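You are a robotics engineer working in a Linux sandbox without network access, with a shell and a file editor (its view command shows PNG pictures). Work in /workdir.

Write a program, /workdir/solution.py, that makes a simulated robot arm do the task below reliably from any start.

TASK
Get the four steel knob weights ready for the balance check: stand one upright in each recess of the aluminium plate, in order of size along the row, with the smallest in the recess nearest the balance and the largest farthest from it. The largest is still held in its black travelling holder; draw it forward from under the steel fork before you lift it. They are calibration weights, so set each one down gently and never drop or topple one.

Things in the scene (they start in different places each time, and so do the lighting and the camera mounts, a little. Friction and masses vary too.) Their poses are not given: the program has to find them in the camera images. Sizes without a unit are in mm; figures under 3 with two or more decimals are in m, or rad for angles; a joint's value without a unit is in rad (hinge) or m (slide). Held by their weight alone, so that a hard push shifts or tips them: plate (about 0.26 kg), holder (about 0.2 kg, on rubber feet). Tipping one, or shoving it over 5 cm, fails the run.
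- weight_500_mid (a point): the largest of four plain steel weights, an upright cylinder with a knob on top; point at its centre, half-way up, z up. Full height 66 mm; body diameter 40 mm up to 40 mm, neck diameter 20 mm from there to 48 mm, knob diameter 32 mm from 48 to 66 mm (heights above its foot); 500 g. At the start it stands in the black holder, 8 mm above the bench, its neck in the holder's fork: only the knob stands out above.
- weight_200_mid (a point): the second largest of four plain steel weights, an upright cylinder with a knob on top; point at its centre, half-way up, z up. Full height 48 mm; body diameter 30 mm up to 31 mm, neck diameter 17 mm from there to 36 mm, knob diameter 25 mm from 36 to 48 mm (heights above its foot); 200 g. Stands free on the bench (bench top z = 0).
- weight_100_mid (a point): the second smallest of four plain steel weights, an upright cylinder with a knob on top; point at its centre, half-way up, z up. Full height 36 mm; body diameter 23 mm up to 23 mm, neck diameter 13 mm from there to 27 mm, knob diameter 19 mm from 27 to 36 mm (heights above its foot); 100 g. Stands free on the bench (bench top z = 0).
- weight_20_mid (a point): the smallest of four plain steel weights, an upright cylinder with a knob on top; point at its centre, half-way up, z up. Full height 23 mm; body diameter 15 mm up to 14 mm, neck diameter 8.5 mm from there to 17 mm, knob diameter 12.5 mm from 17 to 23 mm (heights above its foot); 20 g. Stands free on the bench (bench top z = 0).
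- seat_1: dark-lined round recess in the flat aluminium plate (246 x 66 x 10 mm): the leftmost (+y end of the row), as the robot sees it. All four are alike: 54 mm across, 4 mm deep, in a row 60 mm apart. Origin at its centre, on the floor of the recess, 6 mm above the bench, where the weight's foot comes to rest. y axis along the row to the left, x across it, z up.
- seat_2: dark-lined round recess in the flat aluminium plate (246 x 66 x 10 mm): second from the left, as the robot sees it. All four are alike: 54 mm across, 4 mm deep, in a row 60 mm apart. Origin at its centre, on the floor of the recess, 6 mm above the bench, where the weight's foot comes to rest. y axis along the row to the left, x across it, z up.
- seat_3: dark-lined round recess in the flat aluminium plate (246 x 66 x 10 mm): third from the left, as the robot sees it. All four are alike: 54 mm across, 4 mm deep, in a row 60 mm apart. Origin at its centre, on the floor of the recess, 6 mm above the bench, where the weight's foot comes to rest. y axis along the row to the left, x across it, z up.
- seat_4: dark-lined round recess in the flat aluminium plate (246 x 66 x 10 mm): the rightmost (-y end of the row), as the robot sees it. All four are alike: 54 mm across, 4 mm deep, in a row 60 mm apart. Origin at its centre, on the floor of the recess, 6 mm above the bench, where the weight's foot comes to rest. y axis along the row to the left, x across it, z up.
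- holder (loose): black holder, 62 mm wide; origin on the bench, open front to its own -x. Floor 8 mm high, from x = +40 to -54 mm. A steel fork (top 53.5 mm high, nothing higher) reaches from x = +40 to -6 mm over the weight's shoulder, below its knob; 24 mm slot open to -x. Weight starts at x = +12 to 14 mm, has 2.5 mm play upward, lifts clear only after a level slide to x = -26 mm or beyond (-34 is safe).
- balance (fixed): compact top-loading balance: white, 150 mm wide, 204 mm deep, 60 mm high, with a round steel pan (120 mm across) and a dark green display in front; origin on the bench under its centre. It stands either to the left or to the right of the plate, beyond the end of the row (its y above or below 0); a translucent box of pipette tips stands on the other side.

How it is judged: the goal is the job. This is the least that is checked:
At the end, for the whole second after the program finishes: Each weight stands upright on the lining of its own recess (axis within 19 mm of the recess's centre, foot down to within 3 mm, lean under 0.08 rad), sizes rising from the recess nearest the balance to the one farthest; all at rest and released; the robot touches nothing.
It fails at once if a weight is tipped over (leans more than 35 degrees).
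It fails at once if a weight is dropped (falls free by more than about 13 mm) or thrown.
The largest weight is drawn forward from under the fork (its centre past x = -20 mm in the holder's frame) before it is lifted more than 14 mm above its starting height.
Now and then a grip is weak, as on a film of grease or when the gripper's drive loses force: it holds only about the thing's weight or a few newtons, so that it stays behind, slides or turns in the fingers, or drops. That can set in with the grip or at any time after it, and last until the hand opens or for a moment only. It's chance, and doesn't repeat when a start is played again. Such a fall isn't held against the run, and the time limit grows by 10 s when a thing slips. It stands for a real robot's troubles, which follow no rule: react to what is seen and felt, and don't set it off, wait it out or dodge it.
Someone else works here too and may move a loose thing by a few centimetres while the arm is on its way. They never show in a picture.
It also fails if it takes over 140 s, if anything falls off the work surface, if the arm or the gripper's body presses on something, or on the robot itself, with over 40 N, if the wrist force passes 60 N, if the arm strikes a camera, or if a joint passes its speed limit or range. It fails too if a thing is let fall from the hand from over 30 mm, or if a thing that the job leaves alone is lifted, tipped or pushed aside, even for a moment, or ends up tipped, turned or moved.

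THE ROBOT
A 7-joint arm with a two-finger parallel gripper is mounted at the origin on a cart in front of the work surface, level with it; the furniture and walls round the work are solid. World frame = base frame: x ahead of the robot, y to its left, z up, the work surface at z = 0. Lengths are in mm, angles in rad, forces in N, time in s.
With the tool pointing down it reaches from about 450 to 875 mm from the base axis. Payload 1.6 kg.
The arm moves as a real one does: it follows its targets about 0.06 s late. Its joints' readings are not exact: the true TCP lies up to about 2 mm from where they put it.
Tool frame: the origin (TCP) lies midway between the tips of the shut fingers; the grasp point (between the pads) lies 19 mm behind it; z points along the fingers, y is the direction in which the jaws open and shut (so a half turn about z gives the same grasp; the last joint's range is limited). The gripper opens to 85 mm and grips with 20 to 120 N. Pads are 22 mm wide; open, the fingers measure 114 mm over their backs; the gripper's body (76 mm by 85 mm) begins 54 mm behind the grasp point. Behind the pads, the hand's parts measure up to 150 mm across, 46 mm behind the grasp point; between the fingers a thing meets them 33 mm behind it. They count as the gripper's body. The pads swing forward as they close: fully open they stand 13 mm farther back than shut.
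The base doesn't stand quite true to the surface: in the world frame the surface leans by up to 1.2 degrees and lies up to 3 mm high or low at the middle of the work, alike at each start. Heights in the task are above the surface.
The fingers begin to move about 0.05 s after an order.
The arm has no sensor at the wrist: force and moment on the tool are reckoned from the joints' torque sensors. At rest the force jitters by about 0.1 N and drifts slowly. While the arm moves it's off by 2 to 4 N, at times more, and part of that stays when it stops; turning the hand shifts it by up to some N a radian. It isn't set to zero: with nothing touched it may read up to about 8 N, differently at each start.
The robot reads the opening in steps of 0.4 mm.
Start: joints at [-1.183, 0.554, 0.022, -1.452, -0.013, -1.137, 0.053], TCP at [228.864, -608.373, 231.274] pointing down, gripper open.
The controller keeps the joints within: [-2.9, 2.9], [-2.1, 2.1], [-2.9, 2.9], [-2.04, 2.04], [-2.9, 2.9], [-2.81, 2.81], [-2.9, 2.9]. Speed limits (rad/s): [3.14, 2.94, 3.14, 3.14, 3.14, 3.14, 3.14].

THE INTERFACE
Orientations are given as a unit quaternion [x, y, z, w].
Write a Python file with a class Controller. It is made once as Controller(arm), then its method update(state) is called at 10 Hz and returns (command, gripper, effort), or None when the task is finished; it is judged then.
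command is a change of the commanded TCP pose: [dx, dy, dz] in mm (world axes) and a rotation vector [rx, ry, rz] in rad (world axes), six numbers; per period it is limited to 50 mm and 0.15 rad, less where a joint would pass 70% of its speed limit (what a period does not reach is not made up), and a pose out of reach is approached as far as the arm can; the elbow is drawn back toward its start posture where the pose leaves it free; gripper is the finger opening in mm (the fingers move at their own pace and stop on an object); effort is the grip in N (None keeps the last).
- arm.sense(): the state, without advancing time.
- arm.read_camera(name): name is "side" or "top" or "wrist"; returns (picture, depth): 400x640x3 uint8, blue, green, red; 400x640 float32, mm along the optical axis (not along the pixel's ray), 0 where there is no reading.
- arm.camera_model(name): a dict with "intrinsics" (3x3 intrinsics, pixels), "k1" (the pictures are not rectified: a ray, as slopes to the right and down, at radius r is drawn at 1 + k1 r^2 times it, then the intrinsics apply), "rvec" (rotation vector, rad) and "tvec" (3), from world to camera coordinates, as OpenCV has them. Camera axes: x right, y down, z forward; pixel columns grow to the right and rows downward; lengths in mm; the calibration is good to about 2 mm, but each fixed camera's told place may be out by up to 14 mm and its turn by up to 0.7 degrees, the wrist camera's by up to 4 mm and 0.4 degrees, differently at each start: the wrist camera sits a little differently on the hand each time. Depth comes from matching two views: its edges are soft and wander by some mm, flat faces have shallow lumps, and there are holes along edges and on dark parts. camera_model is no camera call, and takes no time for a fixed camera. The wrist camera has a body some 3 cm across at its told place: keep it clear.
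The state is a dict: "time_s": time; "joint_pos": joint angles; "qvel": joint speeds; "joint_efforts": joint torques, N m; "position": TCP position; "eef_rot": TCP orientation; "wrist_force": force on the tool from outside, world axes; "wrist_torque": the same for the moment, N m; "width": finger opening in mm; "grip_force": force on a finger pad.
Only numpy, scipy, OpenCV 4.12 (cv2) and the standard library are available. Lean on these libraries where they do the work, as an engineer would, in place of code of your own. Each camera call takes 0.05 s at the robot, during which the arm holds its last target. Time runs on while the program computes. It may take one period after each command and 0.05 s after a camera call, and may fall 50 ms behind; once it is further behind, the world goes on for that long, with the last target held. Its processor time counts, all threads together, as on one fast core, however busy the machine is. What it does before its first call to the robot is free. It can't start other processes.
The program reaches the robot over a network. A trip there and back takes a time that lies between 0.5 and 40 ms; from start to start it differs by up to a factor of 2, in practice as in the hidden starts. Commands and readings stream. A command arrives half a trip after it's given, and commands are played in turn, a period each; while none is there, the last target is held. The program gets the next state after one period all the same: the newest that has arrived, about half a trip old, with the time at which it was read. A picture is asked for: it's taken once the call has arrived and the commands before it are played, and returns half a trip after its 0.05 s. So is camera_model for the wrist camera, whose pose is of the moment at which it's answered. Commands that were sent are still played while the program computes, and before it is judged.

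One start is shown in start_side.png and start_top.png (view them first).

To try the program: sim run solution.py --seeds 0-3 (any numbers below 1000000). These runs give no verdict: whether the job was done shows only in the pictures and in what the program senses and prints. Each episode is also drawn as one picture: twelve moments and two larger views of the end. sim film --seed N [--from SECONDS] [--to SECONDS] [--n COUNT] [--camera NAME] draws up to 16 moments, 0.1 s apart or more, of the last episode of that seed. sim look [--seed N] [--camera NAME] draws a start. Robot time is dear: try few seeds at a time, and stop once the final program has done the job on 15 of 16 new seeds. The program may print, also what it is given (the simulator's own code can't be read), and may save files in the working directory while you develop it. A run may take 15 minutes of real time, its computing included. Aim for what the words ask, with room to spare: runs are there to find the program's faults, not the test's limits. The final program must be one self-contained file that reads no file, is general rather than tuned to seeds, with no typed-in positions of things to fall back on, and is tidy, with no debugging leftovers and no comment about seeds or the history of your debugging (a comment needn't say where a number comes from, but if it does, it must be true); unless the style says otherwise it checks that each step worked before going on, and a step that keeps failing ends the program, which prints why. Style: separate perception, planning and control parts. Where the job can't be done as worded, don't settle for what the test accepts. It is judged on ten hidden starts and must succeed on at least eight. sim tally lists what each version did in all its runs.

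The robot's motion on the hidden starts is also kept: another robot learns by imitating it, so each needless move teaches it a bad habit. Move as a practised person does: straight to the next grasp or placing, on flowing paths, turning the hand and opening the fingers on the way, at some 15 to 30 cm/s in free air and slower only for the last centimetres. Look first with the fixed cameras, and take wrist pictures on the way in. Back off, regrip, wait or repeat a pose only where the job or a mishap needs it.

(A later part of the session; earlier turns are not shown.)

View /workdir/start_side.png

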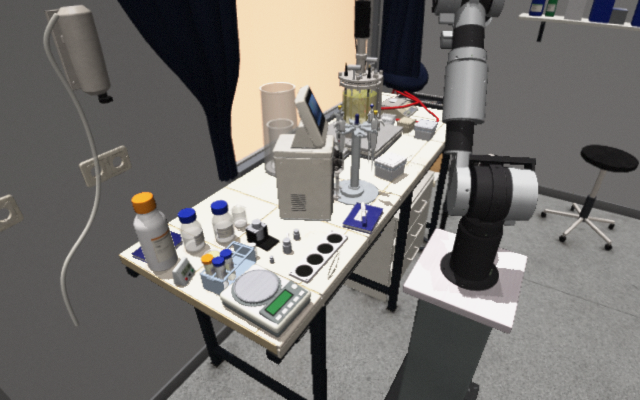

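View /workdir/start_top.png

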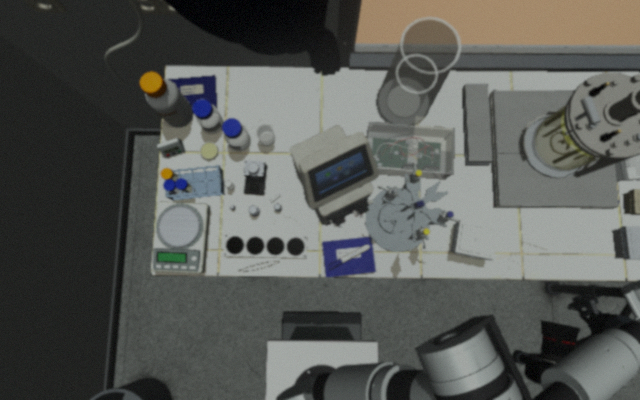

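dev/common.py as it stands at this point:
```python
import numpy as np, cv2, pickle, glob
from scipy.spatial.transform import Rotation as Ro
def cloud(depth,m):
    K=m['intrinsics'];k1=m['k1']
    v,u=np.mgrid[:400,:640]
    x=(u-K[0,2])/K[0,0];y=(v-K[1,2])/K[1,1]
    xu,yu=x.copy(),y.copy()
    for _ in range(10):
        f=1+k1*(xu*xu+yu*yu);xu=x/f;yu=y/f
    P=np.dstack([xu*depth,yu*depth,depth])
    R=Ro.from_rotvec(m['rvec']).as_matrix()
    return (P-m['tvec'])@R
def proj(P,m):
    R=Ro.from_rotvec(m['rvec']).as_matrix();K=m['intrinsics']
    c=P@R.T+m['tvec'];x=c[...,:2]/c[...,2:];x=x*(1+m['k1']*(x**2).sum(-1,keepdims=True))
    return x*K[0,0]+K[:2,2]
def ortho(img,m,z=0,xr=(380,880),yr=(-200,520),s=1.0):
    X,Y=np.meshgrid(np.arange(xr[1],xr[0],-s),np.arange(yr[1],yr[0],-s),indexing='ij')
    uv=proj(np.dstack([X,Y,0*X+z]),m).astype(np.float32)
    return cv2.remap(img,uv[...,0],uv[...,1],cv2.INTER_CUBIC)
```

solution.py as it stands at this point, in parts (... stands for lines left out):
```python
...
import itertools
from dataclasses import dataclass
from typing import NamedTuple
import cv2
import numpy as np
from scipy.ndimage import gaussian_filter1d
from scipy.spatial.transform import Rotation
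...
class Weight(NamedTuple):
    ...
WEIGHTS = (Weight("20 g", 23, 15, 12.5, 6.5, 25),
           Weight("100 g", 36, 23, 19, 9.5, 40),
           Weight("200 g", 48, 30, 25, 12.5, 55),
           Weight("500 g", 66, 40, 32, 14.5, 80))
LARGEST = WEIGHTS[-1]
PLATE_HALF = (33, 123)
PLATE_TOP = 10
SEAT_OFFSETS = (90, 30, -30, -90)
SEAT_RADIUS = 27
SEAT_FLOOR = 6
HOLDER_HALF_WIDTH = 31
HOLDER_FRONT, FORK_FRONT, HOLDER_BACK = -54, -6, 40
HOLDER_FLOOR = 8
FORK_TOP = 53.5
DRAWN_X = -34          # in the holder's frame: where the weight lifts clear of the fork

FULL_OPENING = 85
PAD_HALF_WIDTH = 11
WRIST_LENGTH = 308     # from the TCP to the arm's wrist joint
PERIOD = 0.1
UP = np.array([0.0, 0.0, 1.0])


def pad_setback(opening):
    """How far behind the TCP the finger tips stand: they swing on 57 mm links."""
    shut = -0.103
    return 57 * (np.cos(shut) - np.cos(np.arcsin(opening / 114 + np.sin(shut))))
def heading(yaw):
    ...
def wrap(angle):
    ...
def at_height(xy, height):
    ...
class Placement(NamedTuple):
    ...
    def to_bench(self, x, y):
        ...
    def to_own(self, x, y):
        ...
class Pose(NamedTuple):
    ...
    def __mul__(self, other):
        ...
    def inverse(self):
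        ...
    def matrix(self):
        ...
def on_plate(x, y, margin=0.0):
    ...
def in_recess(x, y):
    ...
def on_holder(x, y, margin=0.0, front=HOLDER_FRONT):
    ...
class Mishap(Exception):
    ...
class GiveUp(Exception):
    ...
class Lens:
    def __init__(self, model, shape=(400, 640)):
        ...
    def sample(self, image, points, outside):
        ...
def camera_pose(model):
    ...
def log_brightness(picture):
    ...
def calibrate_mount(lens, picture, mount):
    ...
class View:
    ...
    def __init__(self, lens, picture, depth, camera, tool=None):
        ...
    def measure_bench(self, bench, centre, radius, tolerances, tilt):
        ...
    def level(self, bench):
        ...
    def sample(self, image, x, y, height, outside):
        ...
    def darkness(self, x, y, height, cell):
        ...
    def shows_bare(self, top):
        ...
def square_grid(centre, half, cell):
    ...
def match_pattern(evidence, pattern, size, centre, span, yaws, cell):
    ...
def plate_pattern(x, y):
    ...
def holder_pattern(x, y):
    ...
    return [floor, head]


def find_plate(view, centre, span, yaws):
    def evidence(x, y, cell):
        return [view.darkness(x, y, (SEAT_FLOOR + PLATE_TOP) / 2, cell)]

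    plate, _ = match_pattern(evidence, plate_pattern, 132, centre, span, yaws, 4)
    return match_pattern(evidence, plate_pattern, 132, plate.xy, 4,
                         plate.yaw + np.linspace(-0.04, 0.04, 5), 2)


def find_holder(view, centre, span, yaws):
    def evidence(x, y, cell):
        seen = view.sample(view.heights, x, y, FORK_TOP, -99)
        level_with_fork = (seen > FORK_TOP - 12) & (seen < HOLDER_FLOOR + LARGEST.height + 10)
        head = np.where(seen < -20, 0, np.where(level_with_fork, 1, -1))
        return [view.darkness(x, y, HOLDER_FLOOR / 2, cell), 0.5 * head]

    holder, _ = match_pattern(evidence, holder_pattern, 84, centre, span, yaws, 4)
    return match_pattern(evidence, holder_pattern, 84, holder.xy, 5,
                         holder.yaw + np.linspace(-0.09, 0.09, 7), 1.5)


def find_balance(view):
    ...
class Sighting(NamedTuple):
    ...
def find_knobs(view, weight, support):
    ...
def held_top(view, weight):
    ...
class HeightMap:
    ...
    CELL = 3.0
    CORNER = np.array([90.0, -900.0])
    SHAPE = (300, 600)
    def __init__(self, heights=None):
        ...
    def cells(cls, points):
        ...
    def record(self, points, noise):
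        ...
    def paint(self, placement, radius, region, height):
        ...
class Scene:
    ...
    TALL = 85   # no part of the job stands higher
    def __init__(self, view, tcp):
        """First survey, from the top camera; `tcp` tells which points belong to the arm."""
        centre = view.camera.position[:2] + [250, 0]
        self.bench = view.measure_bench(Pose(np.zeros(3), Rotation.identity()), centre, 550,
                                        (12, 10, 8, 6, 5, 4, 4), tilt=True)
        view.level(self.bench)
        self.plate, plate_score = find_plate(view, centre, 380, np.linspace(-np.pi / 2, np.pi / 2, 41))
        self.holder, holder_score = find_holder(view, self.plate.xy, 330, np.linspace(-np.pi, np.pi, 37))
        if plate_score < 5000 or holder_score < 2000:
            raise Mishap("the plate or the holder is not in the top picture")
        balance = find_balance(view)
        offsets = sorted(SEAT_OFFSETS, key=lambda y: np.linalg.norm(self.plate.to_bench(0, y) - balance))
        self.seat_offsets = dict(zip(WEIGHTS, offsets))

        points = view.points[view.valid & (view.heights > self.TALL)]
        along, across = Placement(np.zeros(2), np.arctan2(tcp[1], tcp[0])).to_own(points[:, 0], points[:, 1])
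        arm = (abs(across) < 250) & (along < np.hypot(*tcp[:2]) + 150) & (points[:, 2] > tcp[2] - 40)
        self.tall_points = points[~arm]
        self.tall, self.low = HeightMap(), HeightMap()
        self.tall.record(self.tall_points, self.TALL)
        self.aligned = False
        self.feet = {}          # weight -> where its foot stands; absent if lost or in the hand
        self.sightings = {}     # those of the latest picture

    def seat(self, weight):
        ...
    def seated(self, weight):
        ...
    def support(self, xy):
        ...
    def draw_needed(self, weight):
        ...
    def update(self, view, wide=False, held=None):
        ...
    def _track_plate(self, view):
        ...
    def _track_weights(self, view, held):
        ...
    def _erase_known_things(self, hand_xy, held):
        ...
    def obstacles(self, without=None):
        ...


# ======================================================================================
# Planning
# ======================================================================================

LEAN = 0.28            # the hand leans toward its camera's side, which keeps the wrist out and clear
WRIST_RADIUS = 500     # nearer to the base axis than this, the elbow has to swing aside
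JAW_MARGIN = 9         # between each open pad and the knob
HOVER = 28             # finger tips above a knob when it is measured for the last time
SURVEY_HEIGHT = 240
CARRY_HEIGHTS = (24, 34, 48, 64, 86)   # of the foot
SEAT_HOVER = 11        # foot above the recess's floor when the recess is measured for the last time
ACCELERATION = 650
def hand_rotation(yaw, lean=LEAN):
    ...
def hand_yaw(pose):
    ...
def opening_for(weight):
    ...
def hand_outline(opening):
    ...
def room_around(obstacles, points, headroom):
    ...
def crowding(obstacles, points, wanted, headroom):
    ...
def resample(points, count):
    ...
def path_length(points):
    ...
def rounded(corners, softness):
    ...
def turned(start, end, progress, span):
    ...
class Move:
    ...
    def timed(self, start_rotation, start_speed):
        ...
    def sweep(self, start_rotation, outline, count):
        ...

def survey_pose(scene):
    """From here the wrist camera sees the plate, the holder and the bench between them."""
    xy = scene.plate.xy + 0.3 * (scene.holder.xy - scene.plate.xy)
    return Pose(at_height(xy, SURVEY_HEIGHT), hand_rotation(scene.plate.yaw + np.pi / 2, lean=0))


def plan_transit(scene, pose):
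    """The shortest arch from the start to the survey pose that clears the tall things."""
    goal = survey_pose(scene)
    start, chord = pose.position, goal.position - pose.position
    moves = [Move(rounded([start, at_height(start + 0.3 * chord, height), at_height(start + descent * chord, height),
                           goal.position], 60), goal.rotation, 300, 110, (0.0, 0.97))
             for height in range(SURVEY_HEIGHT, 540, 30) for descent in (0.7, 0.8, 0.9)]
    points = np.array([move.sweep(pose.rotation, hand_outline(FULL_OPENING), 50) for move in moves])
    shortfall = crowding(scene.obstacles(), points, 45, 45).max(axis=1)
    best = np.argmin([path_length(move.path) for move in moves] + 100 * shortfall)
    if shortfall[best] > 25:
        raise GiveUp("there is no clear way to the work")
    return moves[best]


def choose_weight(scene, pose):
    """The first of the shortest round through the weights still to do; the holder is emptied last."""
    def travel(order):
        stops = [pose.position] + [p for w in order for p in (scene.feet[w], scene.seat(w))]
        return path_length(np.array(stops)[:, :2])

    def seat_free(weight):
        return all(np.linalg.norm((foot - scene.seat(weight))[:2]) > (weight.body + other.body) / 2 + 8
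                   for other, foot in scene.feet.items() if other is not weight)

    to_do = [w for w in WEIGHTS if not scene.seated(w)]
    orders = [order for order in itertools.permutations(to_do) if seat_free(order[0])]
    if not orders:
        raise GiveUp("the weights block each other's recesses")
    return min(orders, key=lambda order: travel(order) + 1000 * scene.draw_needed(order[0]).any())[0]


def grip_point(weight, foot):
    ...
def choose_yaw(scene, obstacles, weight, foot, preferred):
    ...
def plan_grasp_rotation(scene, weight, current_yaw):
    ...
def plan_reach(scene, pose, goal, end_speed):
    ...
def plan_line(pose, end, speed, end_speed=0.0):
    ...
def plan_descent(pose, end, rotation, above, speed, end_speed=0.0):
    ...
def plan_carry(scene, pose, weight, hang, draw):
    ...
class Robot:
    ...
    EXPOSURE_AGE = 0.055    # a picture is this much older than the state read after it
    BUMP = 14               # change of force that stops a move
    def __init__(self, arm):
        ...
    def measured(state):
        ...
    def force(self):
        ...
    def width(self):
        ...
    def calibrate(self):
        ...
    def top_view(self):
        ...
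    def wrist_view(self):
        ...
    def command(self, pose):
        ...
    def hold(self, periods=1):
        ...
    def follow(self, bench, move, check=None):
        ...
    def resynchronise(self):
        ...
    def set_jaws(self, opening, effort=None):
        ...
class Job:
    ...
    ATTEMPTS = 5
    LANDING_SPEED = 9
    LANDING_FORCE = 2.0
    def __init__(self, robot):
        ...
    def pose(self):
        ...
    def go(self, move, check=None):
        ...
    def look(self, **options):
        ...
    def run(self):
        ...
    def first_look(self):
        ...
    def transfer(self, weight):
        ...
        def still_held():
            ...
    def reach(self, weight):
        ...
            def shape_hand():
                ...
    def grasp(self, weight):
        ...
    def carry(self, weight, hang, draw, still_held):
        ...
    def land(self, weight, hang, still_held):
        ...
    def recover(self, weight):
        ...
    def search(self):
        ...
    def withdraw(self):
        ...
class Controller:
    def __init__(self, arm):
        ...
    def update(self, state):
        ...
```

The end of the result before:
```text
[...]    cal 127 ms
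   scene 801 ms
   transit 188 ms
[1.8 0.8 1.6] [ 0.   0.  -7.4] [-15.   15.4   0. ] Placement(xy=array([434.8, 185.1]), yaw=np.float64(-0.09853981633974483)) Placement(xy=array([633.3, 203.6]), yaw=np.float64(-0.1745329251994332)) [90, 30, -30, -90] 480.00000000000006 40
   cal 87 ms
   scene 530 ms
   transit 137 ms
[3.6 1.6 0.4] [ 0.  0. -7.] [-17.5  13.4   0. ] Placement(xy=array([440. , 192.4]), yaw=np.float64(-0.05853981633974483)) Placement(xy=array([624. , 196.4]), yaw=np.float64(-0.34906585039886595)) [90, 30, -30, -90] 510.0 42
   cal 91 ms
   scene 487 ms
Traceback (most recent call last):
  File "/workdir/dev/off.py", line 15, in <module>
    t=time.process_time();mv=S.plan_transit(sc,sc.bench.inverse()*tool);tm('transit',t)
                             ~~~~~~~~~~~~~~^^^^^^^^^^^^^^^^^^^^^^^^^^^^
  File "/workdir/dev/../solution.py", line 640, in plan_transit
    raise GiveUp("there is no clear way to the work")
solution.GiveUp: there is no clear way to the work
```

```bash
cd /workdir/dev; cat > v6.py <<'E'
import sys,time;sys.path.insert(0,'..')
from common import *
import solution as S
np.set_printoptions(precision=0,suppress=True,linewidth=200)
log,pics=pickle.load(open(glob.glob('../data/e_*')[0],'rb'))
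d=pickle.load(open(sorted(glob.glob('../data/g*'))[5],'rb'))
o=[]
for top in (pics[0][1:3],d['top']):
    tool=S.Robot.measured(d['state'])
    v=S.View(S.Lens(top[1]),*top[0],S.camera_pose(top[1]));sc=S.Scene(v,tool.position);print(sc.plate,sc.holder,sc.bench.rotation.as_rotvec()*1000)
    H=sc.obstacles().heights[::-1,::-1]
    o.append(cv2.resize(cv2.applyColorMap(np.clip(H*.4,0,255).astype(np.uint8),cv2.COLORMAP_JET),None,fx=2,fy=2,interpolation=0))
cv2.imwrite('../pics/a.png',np.vstack(o))
E
python3 v6.py
```

View /workdir/pics/a.png

```text
Placement(xy=array([398., 186.]), yaw=np.float64(0.09853981633974482)) Placement(xy=array([609., 183.]), yaw=np.float64(-0.09)) [-20.  18.   0.]
Placement(xy=array([440., 192.]), yaw=np.float64(-0.05853981633974483)) Placement(xy=array([624., 196.]), yaw=np.float64(-0.34906585039886595)) [-18.  13.   0.]
```

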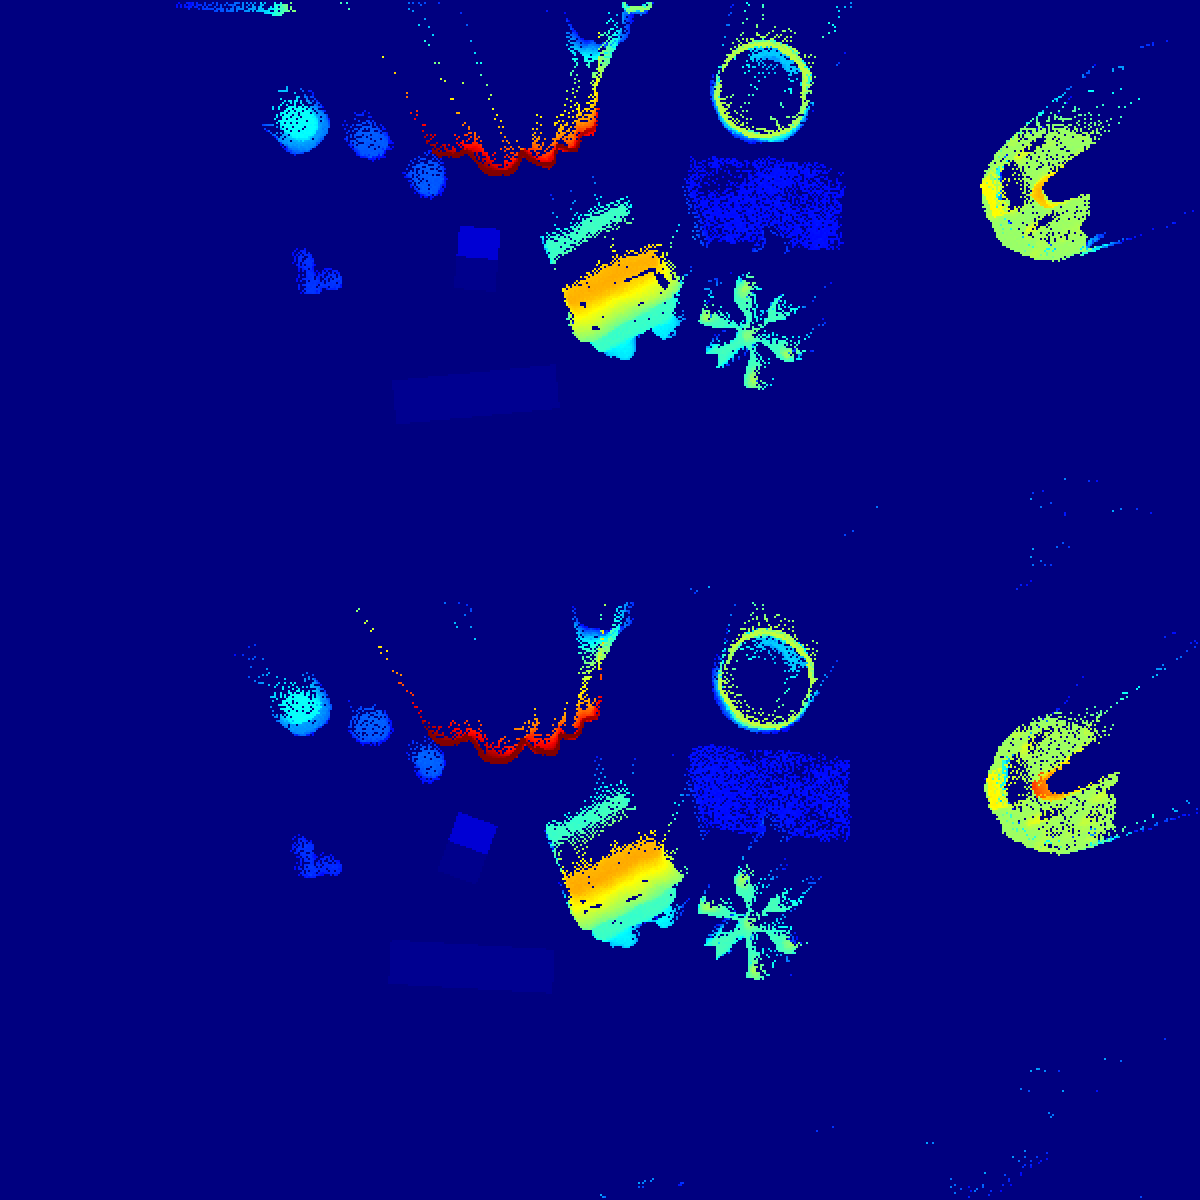

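```bash
cd /workdir; python3 - <<'E'
s=open('solution.py').read()
s=s.replace(" & (along < np.hypot(*tcp[:2]) + 150) & (points[:, 2] > tcp[2] - 40)"," & (along < np.hypot(*tcp[:2]) + 250)")
a=s.index("def plan_transit");b=s.index("def choose_weight")
s=s[:a]+'''def plan_transit(scene, pose):
    """The shortest arch from the start to the survey pose that clears the tall things and stays in reach."""
    goal = survey_pose(scene)
    start, chord = pose.position, goal.position - pose.position
    moves = []
    for height, bow, descent in itertools.product(range(330, 520, 45), (0, 0.1, 0.2), (0.72, 0.86)):
        crest = [at_height(start + 0.3 * chord, height), at_height((1 - bow) * (start + descent * chord), height)]
        moves.append(Move(rounded([start, *crest, goal.position], 70), goal.rotation, 300, 110, (0.0, 0.97)))
    points = np.array([move.sweep(pose.rotation, hand_outline(FULL_OPENING), 40) for move in moves])
    shortfall = crowding(scene.obstacles(), points, 45, 35).max(axis=1)
    folded = [max(WRIST_RADIUS - np.linalg.norm(move.path + (WRIST_LENGTH - SHOULDER_HEIGHT) * UP, axis=1).min(), 0)
              for move in moves]
    best = np.argmin([path_length(move.path) for move in moves] + 100 * shortfall + 10 * np.array(folded))
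    if shortfall[best] > 25:
        raise GiveUp("there is no clear way to the work")
    return moves[best]


'''+s[b:]
s=s.replace("PERIOD = 0.1\n","SHOULDER_HEIGHT = 281\nPERIOD = 0.1\n")
s=s.replace("nearer to the base axis than this,","with the wrist nearer to the shoulder than this,")
s=s.replace("plate_pattern, 132, centre, span, yaws, 4)","plate_pattern, 132, centre, span, yaws, 5)").replace("plate.xy, 4,\n","plate.xy, 6,\n")
s=s.replace("holder_pattern, 84, centre, span, yaws, 4)","holder_pattern, 84, centre, span, yaws, 5)").replace("holder.xy, 5,\n","holder.xy, 6,\n")
open('solution.py','w').write(s)
E
cd dev; python3 off.py
```

View /workdir/pics/a.png

```text
   cal 189 ms
   scene 545 ms
   transit 206 ms
[-0.6 -2.  -2. ] [0.  0.  3.8] [-8.6 15.4  0. ] Placement(xy=array([418. , 214.2]), yaw=np.float64(0.09853981633974482)) Placement(xy=array([619.5, 220.7]), yaw=np.float64(0.0)) [90, 30, -30, -90] 374.9868959225732 38
   cal 139 ms
   scene 449 ms
   transit 146 ms
[ 1.2  0.8 -3. ] [ 0.   0.  11.4] [-25.6  14.2   0. ] Placement(xy=array([412.9, 158.4]), yaw=np.float64(0.019999999999999997)) Placement(xy=array([622.9, 190.4]), yaw=np.float64(-0.2345329251994332)) [90, 30, -30, -90] 329.9822006939826 36
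   cal 105 ms
   scene 429 ms
   transit 179 ms
[-2.2  1.2 -1. ] [0.  0.  9.1] [-12.6   7.6   0. ] Placement(xy=array([429.7, 176.5]), yaw=np.float64(-0.09853981633974483)) Placement(xy=array([651.2, 215. ]), yaw=np.float64(-0.3190658503988659)) [90, 30, -30, -90] 329.98639794083556 36
   cal 121 ms
   scene 412 ms
   transit 144 ms
[-1.2  2.  -2.4] [0.  0.  4.8] [-15.3  14.2   0. ] Placement(xy=array([441.2, 172. ]), yaw=np.float64(-0.11707963267948965)) Placement(xy=array([657.7, 218.5]), yaw=np.float64(0.0)) [90, 30, -30, -90] 419.9792003562317 38
   cal 120 ms
   scene 432 ms
   transit 138 ms
[1.8 0.8 1.6] [ 0.   0.  -7.4] [-15.   15.4   0. ] Placement(xy=array([434.8, 186.1]), yaw=np.float64(-0.09853981633974483)) Placement(xy=array([633.3, 202.6]), yaw=np.float64(-0.2045329251994332)) [90, 30, -30, -90] 419.98030579362705 38
   cal 116 ms
   scene 432 ms
   transit 160 ms
[3.6 1.6 0.4] [ 0.  0. -7.] [-17.5  13.4   0. ] Placement(xy=array([439. , 192.4]), yaw=np.float64(-0.05853981633974483)) Placement(xy=array([624. , 197.4]), yaw=np.float64(-0.34906585039886595)) [90, 30, -30, -90] 374.98407534438695 37
   cal 124 ms
   scene 389 ms
   transit 133 ms
[-2.   1.6 -0.8] [ 0.  0. 11.] [-19.6  17.6   0. ] Placement(xy=array([398.3, 185.3]), yaw=np.float64(0.09853981633974482)) Placement(xy=array([608.3, 183.8]), yaw=np.float64(-0.09)) [-90, -30, 30, 90] 374.9803587793809 38
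   upd 215 ms
[-0.2 -0.2  0.7] [-21.1   4.8   0.1] [416.3 183.3] 0.119 [626.8 186.8] -0.030 ['100 g', '200 g', '500 g']
      {'100 g': ([533.7, 271.7], True, 3.4), '200 g': ([521.8, 131.6], True, 2.8), '500 g': ([640.4, 185.0], True, 1.9)}
   upd 150 ms
[-0.2 -0.2  0.3] [-21.1   4.8   0.1] [416.3 183.3] 0.099 [626.8 186.8] -0.030 ['100 g', '200 g', '500 g', '20 g']
      {'20 g': ([537.8, 199.7], True, 2.4), '100 g': ([533.8, 271.6], True, 3.3), '200 g': ([522.0, 130.9], True, 1.6), '500 g': ([639.8, 184.7], True, 2.4)}
   upd 128 ms
[-0.2 -0.2  0.7] [-21.1   4.8   0.1] [416.3 183.3] 0.099 [626.8 186.8] -0.030 ['100 g', '200 g', '500 g', '20 g']
      {'20 g': ([537.1, 199.3], True, 2.0), '100 g': ([533.9, 271.7], True, 2.2)}
   upd 147 ms
[-0.2 -0.2  1. ] [-21.1   4.8   0.1] [414.3 183.3] 0.099 [626.8 186.8] -0.030 ['100 g', '200 g', '500 g', '20 g']
      {'20 g': ([537.2, 198.5], True, 1.9), '100 g': ([533.6, 271.2], True, 1.8)}
   upd 139 ms
[-0.2 -0.2  0.3] [-21.1   4.8   0.1] [414.3 183.3] 0.099 [626.8 186.8] -0.030 ['100 g', '200 g', '500 g', '20 g']
      {'20 g': ([537.1, 198.2], True, 1.1), '100 g': ([533.7, 271.0], True, 2.1)}
   upd 223 ms
[-0.2 -0.2  0.2] [-21.1   4.8   0.1] [416.3 183.3] 0.099 [628.3 185.3] -0.060 ['100 g', '200 g', '500 g', '20 g']
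      {'20 g': ([538.2, 197.8], True, 1.9), '100 g': ([534.6, 270.5], True, 3.3), '500 g': ([641.1, 183.4], True, 1.9)}
   upd 131 ms
[-0.2 -0.2  0.9] [-21.1   4.8   0.1] [414.3 183.3] 0.099 [628.3 185.3] -0.060 ['100 g', '200 g', '500 g', '20 g']
      {'20 g': ([538.4, 199.5], True, 1.8), '100 g': ([535.1, 271.2], True, 2.6)}
   upd 111 ms
[-0.2 -0.2  1.1] [-21.1   4.8   0.1] [416.3 185.3] 0.119 [628.3 185.3] -0.060 ['100 g', '200 g', '500 g', '20 g']
      {'20 g': ([536.7, 200.7], True, 2.4), '100 g': ([533.6, 273.0], True, 1.1)}
   upd 102 ms
[-0.2 -0.2  0.8] [-21.1   4.8   0.1] [414.3 187.3] 0.119 [628.3 185.3] -0.060 ['100 g', '200 g', '500 g', '20 g']
      {}
   reach 54 ms
   carry 78 ms
20 g 91.67324722093171 11 15 24.0 56.7918311805233 [ 0. -0.  0.]
   reach 54 ms
   carry 68 ms
100 g 106.7918311805233 12 15 24.0 76.79183118052329 [ 0. -0.  0.]
   reach 54 ms
   carry 67 ms
200 g 91.67324722093171 11 14 24.000000000000007 91.6732472209317 [ 0. -0.  0.]
   reach 50 ms
   carry 70 ms
500 g 86.56225322921507 12 23 34.0 86.56225322921509 [-46.8   2.8   0. ]
```

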